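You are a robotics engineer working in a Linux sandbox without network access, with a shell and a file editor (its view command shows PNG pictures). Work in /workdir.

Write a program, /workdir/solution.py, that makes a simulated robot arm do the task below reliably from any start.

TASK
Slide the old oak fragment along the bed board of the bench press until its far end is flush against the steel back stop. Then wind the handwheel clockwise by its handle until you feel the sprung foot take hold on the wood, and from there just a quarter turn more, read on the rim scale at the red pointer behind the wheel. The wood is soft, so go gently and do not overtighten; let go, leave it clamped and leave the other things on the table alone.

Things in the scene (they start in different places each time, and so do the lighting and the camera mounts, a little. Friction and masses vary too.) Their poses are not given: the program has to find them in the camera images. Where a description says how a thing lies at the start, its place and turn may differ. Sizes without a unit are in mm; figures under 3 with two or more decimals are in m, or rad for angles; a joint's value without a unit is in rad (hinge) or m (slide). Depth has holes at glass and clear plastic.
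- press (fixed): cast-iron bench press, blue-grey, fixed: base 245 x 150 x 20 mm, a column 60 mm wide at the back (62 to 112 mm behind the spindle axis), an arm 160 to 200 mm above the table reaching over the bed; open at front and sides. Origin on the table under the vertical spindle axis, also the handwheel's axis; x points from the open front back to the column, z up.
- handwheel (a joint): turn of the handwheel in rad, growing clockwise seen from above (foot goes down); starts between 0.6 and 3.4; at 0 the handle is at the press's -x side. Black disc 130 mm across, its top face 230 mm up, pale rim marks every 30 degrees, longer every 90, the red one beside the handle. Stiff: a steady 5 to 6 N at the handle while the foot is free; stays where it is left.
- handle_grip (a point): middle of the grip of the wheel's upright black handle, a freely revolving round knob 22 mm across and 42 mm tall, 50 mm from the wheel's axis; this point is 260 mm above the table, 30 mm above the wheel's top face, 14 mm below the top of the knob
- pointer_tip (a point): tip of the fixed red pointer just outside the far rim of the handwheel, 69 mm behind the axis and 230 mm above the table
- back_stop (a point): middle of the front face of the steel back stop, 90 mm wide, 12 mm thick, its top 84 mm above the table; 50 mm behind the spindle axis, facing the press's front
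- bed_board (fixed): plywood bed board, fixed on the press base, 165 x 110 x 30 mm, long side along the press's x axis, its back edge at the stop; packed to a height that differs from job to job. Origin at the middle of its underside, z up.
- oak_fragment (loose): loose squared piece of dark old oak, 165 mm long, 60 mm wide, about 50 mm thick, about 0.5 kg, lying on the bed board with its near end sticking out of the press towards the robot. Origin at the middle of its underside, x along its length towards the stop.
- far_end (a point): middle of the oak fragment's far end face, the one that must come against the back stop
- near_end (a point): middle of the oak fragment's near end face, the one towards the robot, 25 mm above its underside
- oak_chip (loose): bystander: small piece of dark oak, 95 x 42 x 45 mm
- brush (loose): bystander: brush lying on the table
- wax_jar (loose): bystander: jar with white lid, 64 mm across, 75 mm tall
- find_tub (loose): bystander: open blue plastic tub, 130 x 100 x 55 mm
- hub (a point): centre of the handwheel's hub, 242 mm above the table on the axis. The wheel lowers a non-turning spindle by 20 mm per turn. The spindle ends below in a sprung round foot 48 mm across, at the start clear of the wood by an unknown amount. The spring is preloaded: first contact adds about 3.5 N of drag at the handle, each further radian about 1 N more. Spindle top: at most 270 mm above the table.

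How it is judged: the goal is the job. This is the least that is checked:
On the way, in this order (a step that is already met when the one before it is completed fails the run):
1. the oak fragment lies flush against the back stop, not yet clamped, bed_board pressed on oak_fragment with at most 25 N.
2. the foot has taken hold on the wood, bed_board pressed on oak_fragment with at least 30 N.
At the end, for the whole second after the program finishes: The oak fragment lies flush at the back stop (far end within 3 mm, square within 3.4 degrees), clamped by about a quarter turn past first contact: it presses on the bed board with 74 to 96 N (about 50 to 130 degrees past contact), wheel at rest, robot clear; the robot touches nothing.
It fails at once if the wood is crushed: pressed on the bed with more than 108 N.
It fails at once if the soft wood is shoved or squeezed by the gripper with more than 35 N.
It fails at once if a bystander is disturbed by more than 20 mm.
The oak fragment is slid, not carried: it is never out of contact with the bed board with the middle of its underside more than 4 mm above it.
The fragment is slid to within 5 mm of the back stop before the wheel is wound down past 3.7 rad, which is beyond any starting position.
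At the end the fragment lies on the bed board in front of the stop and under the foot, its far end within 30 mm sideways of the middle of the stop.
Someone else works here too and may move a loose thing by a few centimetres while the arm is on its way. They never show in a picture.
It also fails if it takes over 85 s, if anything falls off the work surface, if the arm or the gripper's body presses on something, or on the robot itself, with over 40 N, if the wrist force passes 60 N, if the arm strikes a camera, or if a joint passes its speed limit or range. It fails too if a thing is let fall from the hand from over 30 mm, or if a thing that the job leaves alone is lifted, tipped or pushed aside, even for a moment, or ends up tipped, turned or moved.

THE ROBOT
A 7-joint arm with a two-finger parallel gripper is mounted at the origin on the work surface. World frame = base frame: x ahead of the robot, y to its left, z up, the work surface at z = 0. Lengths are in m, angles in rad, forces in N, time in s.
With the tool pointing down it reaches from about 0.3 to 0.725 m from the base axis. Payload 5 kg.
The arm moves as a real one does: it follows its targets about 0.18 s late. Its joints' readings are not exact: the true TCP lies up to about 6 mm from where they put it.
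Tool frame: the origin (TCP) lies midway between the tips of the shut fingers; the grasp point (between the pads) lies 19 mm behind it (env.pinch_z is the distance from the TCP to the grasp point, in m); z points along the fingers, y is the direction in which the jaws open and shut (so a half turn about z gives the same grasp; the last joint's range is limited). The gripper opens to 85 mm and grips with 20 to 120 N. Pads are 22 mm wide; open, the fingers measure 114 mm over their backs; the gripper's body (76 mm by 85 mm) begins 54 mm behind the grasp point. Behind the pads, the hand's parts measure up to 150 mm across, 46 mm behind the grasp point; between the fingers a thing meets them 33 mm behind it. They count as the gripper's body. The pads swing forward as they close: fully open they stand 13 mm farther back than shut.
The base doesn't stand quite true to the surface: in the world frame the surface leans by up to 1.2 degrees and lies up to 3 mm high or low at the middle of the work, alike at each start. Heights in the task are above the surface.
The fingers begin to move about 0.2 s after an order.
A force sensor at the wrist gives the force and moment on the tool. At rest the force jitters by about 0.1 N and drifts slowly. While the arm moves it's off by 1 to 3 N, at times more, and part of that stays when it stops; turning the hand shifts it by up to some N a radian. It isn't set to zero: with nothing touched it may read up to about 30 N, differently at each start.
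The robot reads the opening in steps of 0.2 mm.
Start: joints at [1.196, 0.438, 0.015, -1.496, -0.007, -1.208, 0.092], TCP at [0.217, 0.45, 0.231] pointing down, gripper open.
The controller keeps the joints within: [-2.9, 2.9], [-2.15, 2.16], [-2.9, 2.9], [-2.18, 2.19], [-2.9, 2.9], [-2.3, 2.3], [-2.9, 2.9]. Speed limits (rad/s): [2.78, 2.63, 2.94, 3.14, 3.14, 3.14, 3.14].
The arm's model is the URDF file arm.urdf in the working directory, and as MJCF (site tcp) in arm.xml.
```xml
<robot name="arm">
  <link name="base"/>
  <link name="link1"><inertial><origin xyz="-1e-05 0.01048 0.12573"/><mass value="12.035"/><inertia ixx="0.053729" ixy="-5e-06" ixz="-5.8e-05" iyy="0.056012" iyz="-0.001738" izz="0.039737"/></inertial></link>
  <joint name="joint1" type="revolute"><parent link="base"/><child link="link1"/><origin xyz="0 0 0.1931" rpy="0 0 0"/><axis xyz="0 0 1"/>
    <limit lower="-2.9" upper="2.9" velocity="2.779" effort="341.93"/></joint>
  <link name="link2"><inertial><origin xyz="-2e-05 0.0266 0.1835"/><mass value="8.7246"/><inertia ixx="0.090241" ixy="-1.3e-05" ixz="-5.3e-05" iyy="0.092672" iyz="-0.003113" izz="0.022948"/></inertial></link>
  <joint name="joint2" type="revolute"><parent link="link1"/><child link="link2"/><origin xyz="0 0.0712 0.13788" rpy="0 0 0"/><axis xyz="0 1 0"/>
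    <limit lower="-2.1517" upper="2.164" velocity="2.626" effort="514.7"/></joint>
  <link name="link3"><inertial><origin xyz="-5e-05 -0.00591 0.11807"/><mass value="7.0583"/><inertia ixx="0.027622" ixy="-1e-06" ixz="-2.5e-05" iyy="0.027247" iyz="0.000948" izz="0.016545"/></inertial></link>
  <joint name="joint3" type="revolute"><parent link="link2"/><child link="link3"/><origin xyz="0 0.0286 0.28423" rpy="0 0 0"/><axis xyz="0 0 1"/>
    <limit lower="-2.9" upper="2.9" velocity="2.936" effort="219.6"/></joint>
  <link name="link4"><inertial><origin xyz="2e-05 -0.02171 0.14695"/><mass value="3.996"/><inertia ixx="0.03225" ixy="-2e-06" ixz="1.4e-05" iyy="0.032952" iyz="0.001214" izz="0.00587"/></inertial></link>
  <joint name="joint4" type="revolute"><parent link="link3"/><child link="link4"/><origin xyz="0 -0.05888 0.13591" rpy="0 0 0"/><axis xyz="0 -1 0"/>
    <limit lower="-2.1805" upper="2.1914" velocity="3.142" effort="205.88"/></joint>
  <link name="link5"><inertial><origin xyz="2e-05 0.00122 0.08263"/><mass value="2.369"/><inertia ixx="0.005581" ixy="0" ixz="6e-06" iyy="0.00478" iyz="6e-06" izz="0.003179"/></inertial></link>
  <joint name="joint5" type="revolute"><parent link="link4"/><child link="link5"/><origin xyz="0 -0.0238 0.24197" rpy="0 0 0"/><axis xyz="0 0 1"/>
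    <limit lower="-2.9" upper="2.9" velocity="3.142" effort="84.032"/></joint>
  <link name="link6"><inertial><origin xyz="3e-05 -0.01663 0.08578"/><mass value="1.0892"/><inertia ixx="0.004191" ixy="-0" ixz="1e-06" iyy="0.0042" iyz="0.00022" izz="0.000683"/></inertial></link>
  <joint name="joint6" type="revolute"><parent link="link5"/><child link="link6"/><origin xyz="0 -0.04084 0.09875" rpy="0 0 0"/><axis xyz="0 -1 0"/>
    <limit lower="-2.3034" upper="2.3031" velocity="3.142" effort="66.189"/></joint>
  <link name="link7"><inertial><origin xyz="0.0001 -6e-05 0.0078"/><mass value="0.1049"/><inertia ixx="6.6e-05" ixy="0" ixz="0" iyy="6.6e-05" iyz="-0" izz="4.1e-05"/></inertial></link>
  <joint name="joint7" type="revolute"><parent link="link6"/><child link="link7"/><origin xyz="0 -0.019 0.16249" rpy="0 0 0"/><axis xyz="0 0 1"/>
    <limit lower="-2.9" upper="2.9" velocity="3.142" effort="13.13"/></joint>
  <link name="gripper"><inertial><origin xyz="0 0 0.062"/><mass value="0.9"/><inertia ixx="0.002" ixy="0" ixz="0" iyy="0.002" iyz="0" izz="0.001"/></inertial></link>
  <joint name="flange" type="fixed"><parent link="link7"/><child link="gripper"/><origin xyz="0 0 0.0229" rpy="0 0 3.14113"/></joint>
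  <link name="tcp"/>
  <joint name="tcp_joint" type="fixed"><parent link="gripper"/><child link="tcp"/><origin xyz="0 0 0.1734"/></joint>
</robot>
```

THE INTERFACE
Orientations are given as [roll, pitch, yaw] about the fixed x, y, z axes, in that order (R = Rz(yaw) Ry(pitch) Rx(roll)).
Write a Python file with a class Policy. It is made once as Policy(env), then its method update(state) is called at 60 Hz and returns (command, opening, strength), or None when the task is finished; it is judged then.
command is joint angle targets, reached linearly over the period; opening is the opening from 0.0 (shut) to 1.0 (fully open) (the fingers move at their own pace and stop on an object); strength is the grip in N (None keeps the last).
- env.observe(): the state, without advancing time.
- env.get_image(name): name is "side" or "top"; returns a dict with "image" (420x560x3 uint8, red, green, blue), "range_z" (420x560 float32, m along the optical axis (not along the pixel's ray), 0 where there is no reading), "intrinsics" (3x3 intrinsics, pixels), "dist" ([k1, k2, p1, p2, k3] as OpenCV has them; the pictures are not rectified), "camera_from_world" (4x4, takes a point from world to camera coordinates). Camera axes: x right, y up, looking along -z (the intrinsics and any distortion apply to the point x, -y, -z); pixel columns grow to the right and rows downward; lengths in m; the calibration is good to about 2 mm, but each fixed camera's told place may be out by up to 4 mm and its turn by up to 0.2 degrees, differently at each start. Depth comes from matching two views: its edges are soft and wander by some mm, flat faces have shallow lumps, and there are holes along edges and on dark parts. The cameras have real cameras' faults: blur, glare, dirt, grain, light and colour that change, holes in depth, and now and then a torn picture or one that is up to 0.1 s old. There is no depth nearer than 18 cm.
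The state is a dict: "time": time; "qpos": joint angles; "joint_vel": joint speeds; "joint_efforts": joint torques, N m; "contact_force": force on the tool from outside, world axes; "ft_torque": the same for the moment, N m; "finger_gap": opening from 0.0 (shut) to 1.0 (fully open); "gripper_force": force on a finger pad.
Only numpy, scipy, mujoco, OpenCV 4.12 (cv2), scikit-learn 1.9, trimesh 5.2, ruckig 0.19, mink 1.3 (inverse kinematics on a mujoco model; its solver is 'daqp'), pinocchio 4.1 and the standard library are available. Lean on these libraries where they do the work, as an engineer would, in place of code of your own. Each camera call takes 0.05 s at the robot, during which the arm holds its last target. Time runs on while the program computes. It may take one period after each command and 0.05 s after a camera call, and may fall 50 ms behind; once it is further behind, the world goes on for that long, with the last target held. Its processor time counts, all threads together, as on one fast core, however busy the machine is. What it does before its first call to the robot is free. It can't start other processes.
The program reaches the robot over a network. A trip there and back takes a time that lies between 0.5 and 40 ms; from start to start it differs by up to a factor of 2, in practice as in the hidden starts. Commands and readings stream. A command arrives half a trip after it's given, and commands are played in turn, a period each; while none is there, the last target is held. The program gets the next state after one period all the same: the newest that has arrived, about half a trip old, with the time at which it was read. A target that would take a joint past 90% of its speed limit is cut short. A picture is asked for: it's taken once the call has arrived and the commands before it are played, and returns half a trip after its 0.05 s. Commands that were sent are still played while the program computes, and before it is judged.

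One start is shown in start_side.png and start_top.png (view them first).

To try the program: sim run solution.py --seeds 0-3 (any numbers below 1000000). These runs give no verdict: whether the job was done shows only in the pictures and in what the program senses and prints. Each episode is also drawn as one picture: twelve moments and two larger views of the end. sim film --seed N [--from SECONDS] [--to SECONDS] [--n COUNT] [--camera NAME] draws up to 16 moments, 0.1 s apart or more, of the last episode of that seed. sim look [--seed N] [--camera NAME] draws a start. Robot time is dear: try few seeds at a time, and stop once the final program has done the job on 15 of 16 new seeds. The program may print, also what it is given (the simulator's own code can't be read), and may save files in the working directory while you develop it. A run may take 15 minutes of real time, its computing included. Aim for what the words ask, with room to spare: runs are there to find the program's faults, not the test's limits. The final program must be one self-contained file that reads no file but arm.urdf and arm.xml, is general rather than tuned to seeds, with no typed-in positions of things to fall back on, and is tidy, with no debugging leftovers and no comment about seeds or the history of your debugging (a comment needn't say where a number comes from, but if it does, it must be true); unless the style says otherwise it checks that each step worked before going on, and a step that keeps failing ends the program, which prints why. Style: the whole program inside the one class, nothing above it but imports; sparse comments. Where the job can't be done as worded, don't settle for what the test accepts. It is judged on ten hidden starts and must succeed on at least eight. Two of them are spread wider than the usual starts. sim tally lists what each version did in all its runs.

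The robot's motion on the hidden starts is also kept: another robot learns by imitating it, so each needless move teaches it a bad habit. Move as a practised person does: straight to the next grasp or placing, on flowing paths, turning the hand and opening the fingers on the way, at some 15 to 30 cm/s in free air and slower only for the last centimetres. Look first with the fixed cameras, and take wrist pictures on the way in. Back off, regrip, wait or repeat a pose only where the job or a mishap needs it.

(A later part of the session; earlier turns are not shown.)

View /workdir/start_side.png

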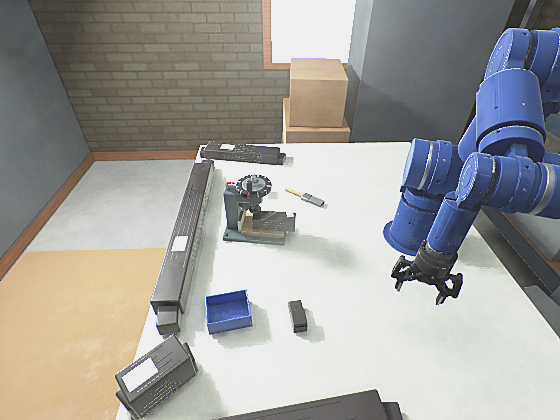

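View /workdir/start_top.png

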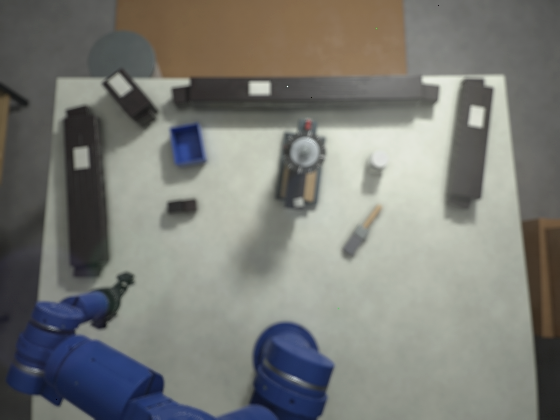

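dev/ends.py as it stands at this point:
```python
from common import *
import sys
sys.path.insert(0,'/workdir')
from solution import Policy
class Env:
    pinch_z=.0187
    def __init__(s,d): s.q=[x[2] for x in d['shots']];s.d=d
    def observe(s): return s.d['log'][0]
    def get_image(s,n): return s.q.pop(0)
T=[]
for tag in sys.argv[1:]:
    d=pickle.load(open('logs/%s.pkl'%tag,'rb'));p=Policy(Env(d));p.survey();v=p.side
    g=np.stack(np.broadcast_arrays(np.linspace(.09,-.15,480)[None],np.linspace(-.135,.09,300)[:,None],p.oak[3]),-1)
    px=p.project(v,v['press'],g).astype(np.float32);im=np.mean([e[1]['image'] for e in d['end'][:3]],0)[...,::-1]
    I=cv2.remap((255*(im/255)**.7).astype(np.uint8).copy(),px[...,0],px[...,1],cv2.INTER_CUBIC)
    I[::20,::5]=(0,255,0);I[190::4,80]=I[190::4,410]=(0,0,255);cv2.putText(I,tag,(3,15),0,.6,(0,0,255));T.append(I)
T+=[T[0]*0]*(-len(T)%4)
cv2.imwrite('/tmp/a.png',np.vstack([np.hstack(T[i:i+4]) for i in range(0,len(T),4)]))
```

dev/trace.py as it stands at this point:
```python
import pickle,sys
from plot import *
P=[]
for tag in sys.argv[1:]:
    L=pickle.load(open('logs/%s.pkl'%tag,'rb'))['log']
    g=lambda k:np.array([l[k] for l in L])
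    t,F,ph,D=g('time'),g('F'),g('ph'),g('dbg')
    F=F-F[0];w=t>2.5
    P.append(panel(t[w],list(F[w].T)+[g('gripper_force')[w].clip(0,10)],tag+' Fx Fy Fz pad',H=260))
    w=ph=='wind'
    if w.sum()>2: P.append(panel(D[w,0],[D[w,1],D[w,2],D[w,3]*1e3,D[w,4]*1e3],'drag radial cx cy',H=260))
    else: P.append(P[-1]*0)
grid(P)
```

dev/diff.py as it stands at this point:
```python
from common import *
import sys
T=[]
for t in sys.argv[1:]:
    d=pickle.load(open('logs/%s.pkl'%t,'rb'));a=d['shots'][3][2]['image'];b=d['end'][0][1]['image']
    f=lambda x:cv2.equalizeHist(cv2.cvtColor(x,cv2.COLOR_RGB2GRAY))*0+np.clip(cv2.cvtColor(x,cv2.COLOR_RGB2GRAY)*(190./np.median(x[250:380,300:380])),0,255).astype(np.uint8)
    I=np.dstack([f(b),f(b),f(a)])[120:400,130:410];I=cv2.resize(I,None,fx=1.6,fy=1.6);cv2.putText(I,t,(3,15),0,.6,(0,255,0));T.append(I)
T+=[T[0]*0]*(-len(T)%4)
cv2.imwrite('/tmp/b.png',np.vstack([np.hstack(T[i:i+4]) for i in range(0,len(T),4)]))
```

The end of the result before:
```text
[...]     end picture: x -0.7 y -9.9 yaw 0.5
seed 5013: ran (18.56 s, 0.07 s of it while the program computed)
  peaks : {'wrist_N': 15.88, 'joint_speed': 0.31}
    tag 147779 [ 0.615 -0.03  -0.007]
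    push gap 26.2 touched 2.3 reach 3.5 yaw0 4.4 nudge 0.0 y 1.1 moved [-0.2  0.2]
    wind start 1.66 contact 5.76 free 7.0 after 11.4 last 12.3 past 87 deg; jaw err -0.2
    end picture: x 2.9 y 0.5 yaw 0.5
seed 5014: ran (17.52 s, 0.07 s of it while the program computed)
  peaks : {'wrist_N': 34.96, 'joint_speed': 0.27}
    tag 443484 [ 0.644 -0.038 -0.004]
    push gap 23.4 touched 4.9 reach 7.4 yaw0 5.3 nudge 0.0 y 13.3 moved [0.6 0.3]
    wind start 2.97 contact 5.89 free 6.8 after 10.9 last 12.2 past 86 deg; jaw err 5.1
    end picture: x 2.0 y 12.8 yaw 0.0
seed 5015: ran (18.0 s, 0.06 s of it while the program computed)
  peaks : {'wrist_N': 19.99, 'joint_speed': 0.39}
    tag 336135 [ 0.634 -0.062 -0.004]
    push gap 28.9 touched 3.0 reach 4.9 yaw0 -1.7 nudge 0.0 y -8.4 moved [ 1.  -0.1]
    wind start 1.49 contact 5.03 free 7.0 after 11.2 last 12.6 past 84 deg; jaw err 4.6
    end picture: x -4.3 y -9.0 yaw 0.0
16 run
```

```bash
cd /workdir; T=$(grep tag /tmp/final.txt | awk '{print $2}'); python dev/ends.py $T; cp /tmp/a.png /tmp/c.png; python dev/diff.py $T; python dev/trace.py 784351 443484 46949; python - $T <<'E'
import sys,pickle,numpy as np
for t in sys.argv[1:]:
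    L=pickle.load(open('logs/%s.pkl'%t,'rb'))['log'];D=np.array([l['dbg'] for l in L if l['ph']=='wind']);d=[]
    for a,b in D[:,:2]:
        while a>.12+len(d)*.02:d.append(b)
    r=np.correlate(np.r_[np.full(30,np.median(d[:8])),d],np.repeat([-1.,1],30),'valid')/30;k=r.argmax()
    F=np.array([l['F'] for l in L])-L[0]['F'];ph=np.array([l['ph'] for l in L]);i=np.where(ph=='slide_oak')[0][-1]
    print(t,'step %.2f false max %.2f'%(r[k],r[:k-30].max()),'push peak %.1f'%np.linalg.norm(F[:i+30],axis=1).max())
E
```

View /tmp/c.png

View /tmp/a.png

View /tmp/b.png

```text
864172 step 4.34 false max 0.29 push peak 16.6
545212 step 4.47 false max 0.47 push peak 17.7
94117 step 4.33 false max 0.67 push peak 17.2
46949 step 4.14 false max 0.36 push peak 15.8
795680 step 4.09 false max 0.36 push peak 15.2
784351 step 3.74 false max 0.57 push peak 16.2
265090 step 4.48 false max 0.36 push peak 14.8
986899 step 4.19 false max 0.21 push peak 15.7
43433 step 4.42 false max 0.31 push peak 17.4
926453 step 4.40 false max 0.35 push peak 15.9
343273 step 4.26 false max 0.28 push peak 15.9
847950 step 4.13 false max 0.54 push peak 17.0
754883 step 4.76 false max 0.17 push peak 14.3
147779 step 4.19 false max 0.43 push peak 15.6
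443484 step 4.20 false max 0.13 push peak 14.9
336135 step 4.71 false max 0.25 push peak 14.9
```

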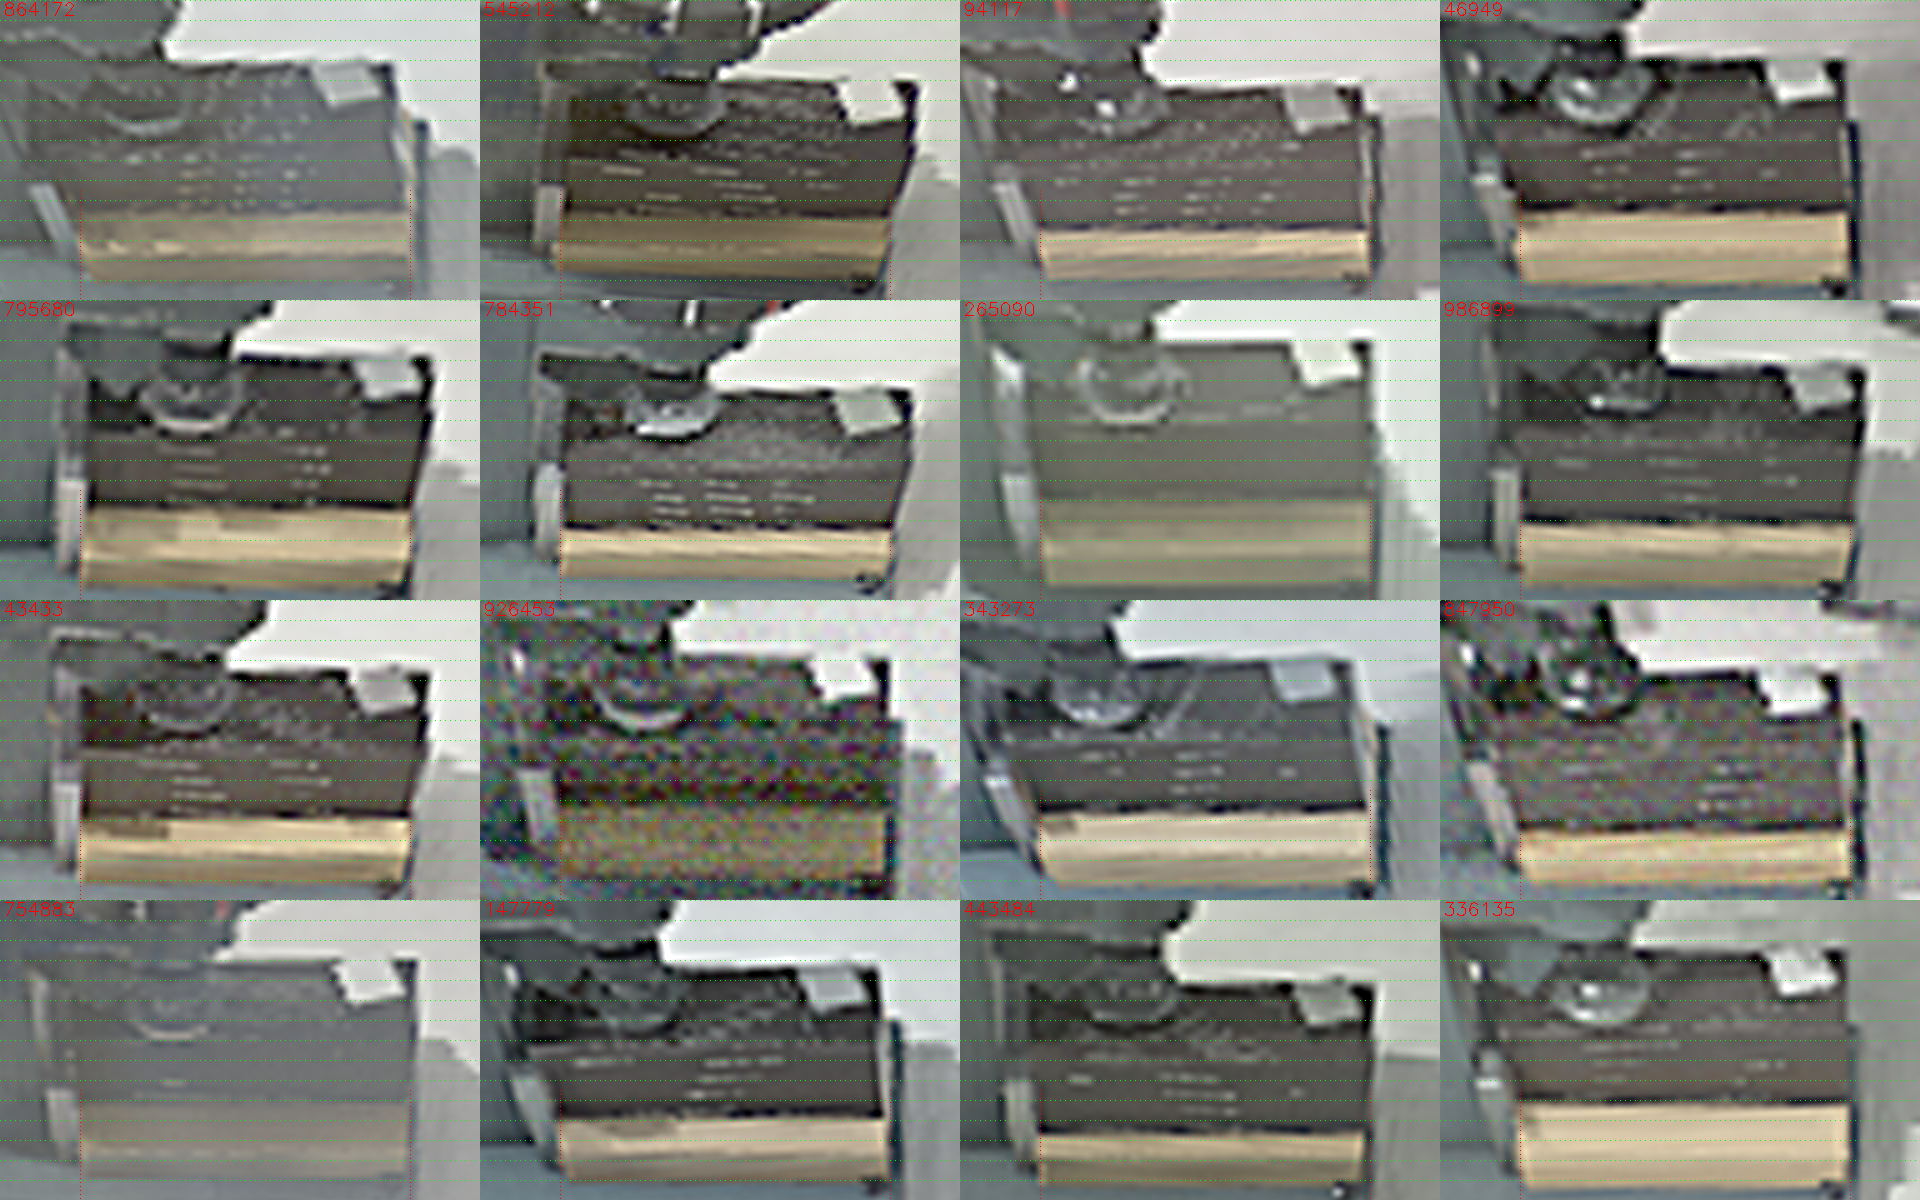

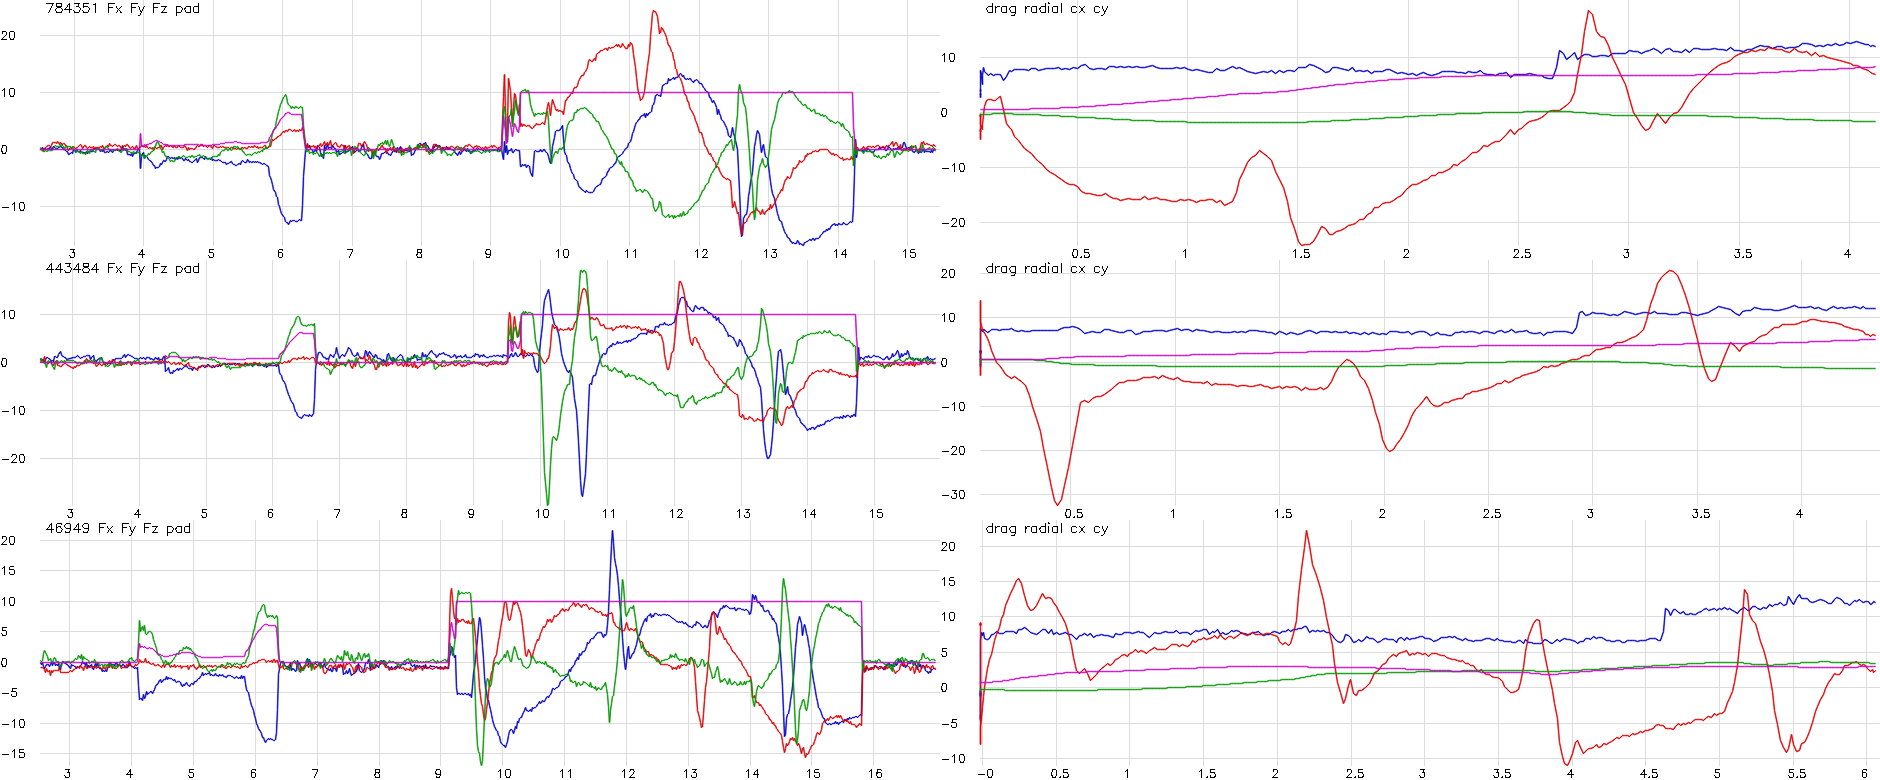

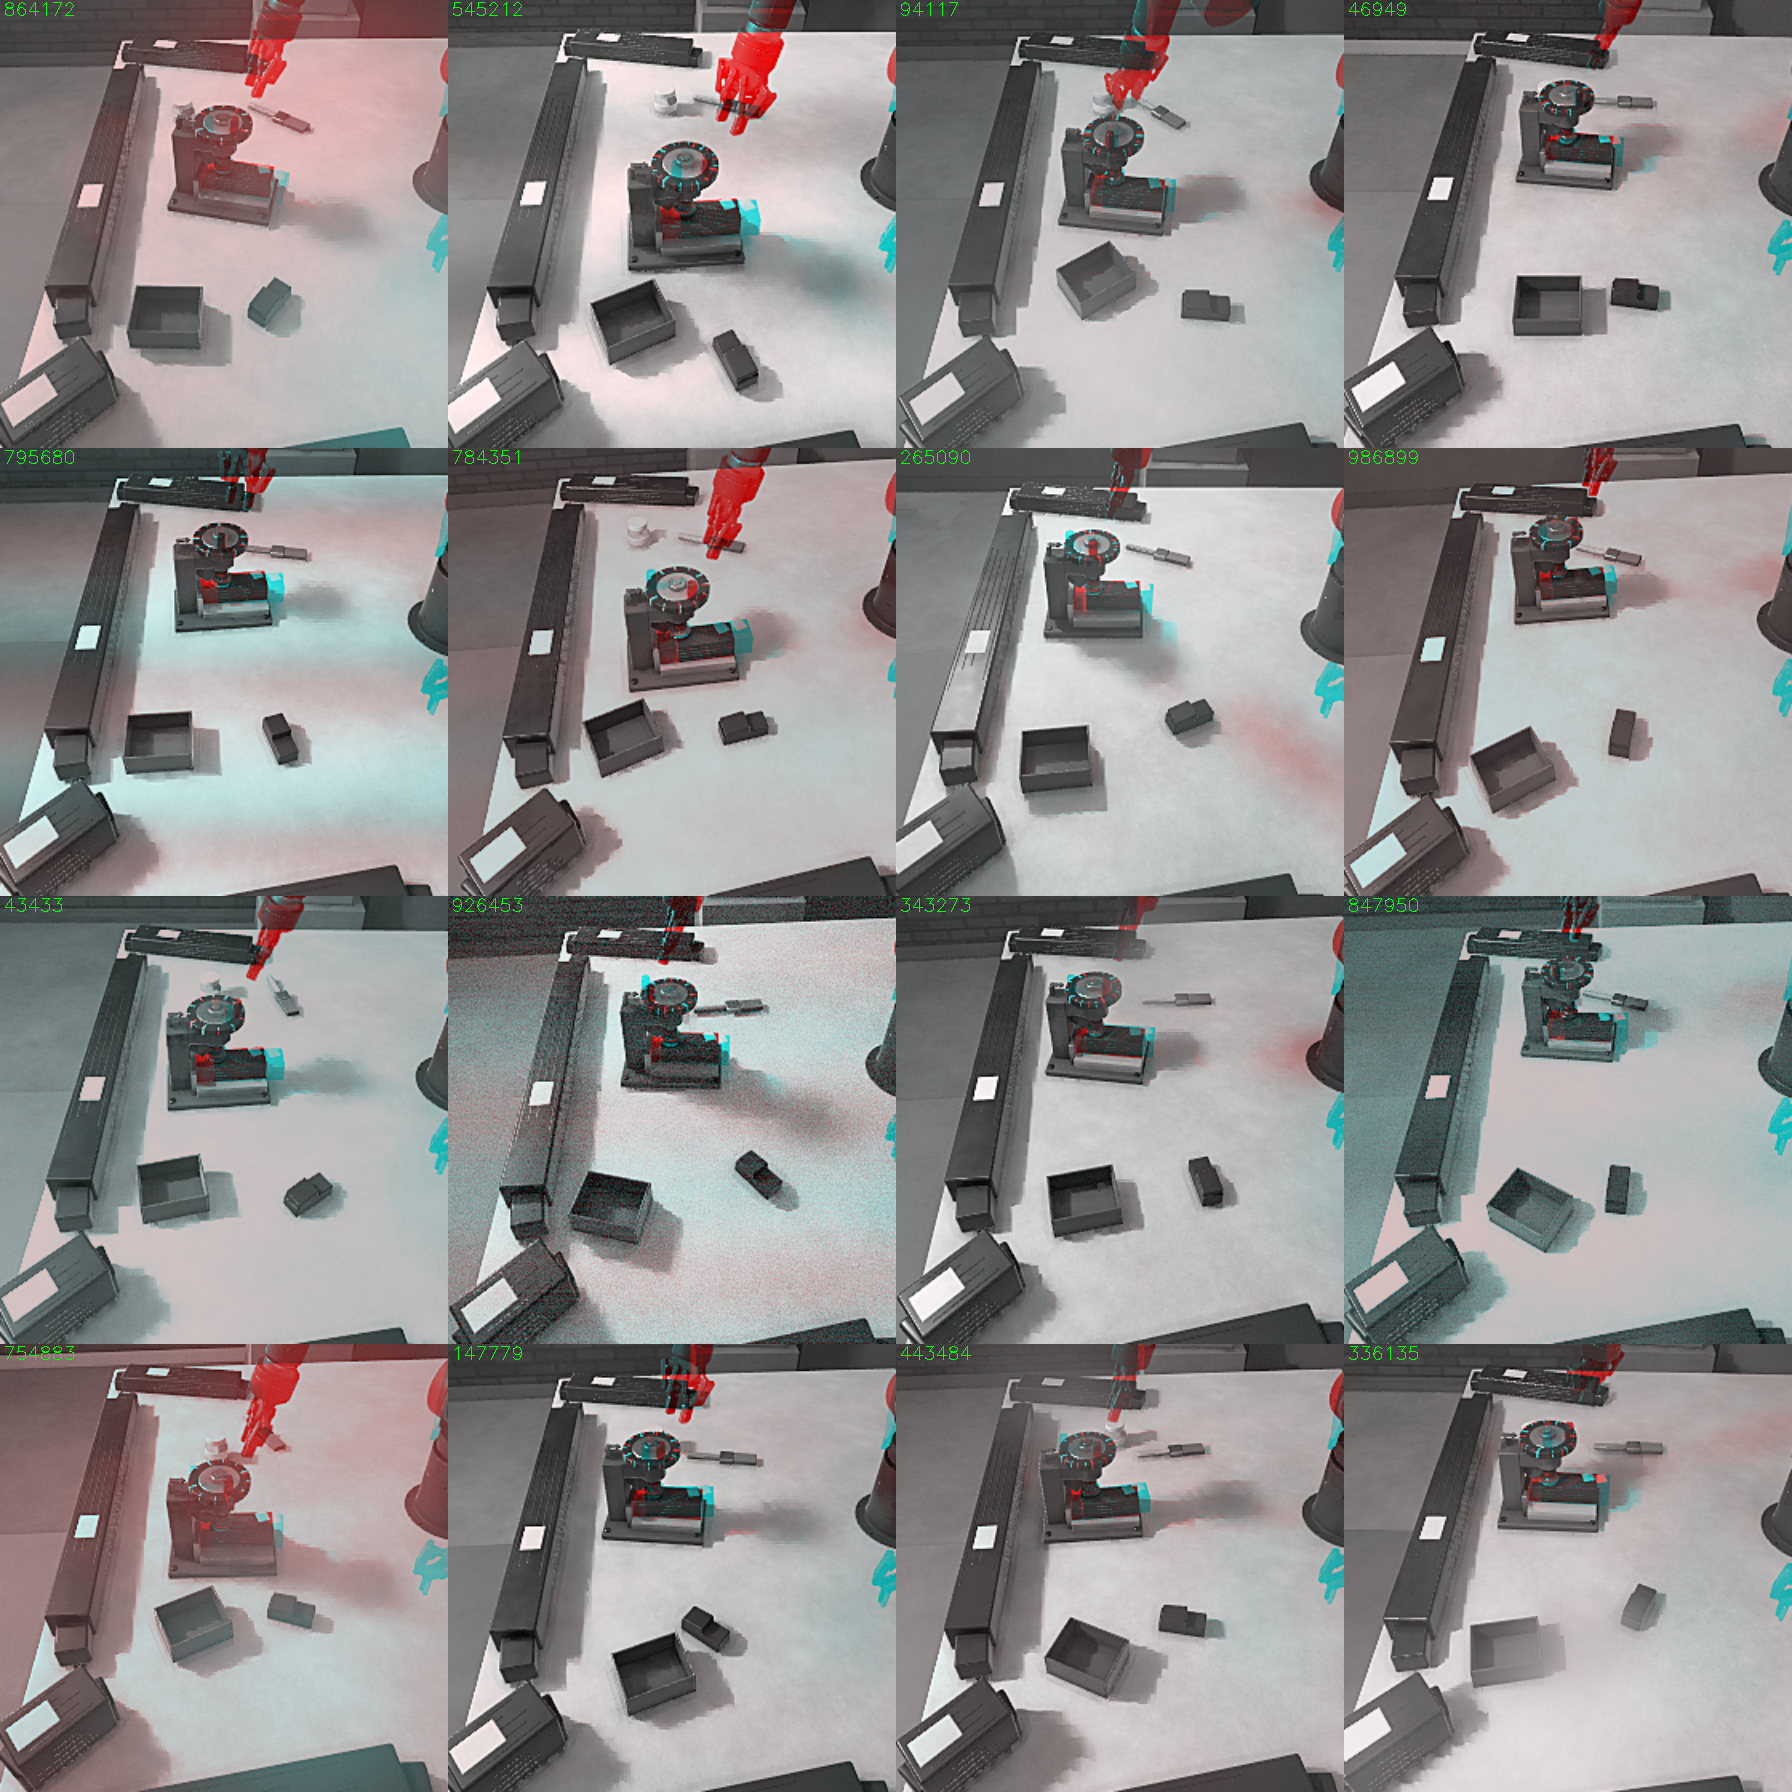

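```bash
cd /workdir; sim run solution.py --seeds 5016; sim tally; awk 'length>120' solution.py | wc -l; grep -n "print\|dbg" solution.py
```

```text
seed 5016: ran (17.81 s, 0.07 s of it while the program computed)
  peaks (forces smoothed over 0.04 s; joint_speed as a share of its limit): {'wrist_N': 20.71, 'joint_speed': 0.25}
seed 5016 drawn, picture: /workdir/pics/film_65_5016.png
1 run
version 1, dev/cap.py: 6 runs, on seeds 0-5; peak wrist force 0 N, highest fall 0 mm, largest shift of a thing to be left alone 0 mm
version 2, dev/logged.py: 2 runs, on seeds 0-1; peak wrist force 49 N, highest fall 0 mm, largest shift of a thing to be left alone 0 mm
version 3, dev/logged.py: 3 runs, on seeds 0-2; peak wrist force 23 N, highest fall 0 mm, largest shift of a thing to be left alone 0 mm
version 4, dev/cap.py: 18 runs, on seeds 100-117; peak wrist force 0 N, highest fall 0 mm, largest shift of a thing to be left alone 0 mm
version 5, dev/logged.py: 6 runs, on seeds 10-15; peak wrist force 30 N, highest fall 0 mm, largest shift of a thing to be left alone 0 mm
version 6, dev/injected.py: 4 runs, on seeds 10-13; peak wrist force 70 N, highest fall 0 mm, largest shift of a thing to be left alone 0 mm
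version 7, dev/injected.py: 1 runs, on seeds 13; peak wrist force 20 N, highest fall 0 mm, largest shift of a thing to be left alone 0 mm
version 8, dev/logged.py: 8 runs, on seeds 2000-2007; peak wrist force 30 N, highest fall 0 mm, largest shift of a thing to be left alone 0 mm
version 9, dev/logged.py: 16 runs, on seeds 5000-5015; peak wrist force 35 N, highest fall 0 mm, largest shift of a thing to be left alone 0 mm
version 10, solution.py as it stands: 1 runs, on seeds 5016; peak wrist force 21 N, highest fall 0 mm, largest shift of a thing to be left alone 0 mm
0
66:            print(f"Stopped: {reason}")
87:                print(f"Trying again: {reason}")
96:                print(f"Letting go: {reason}")
```

View /workdir/pics/film_65_5016.png

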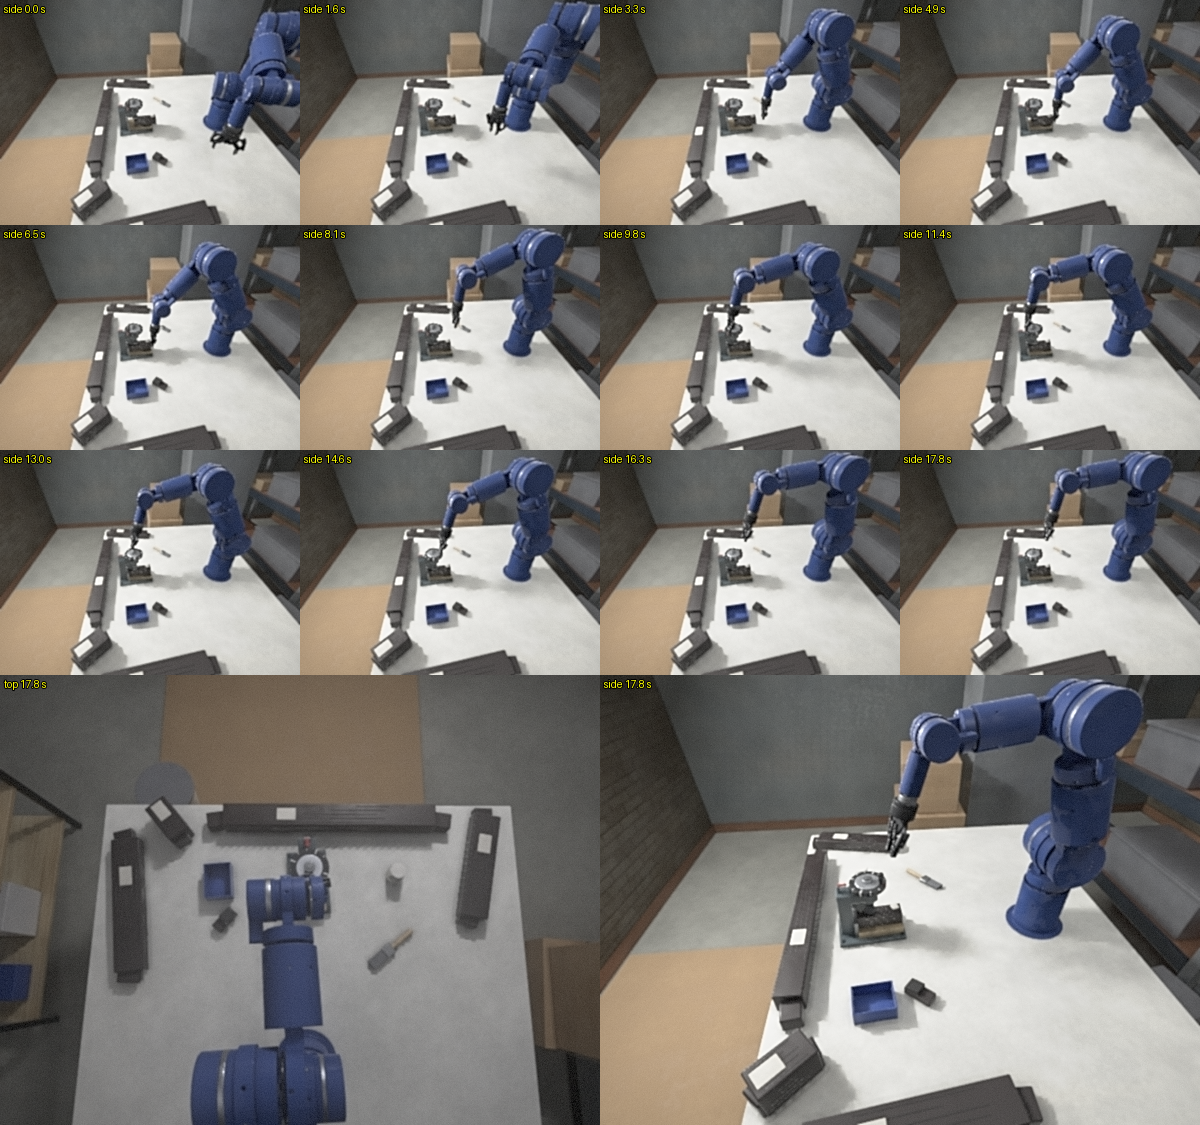

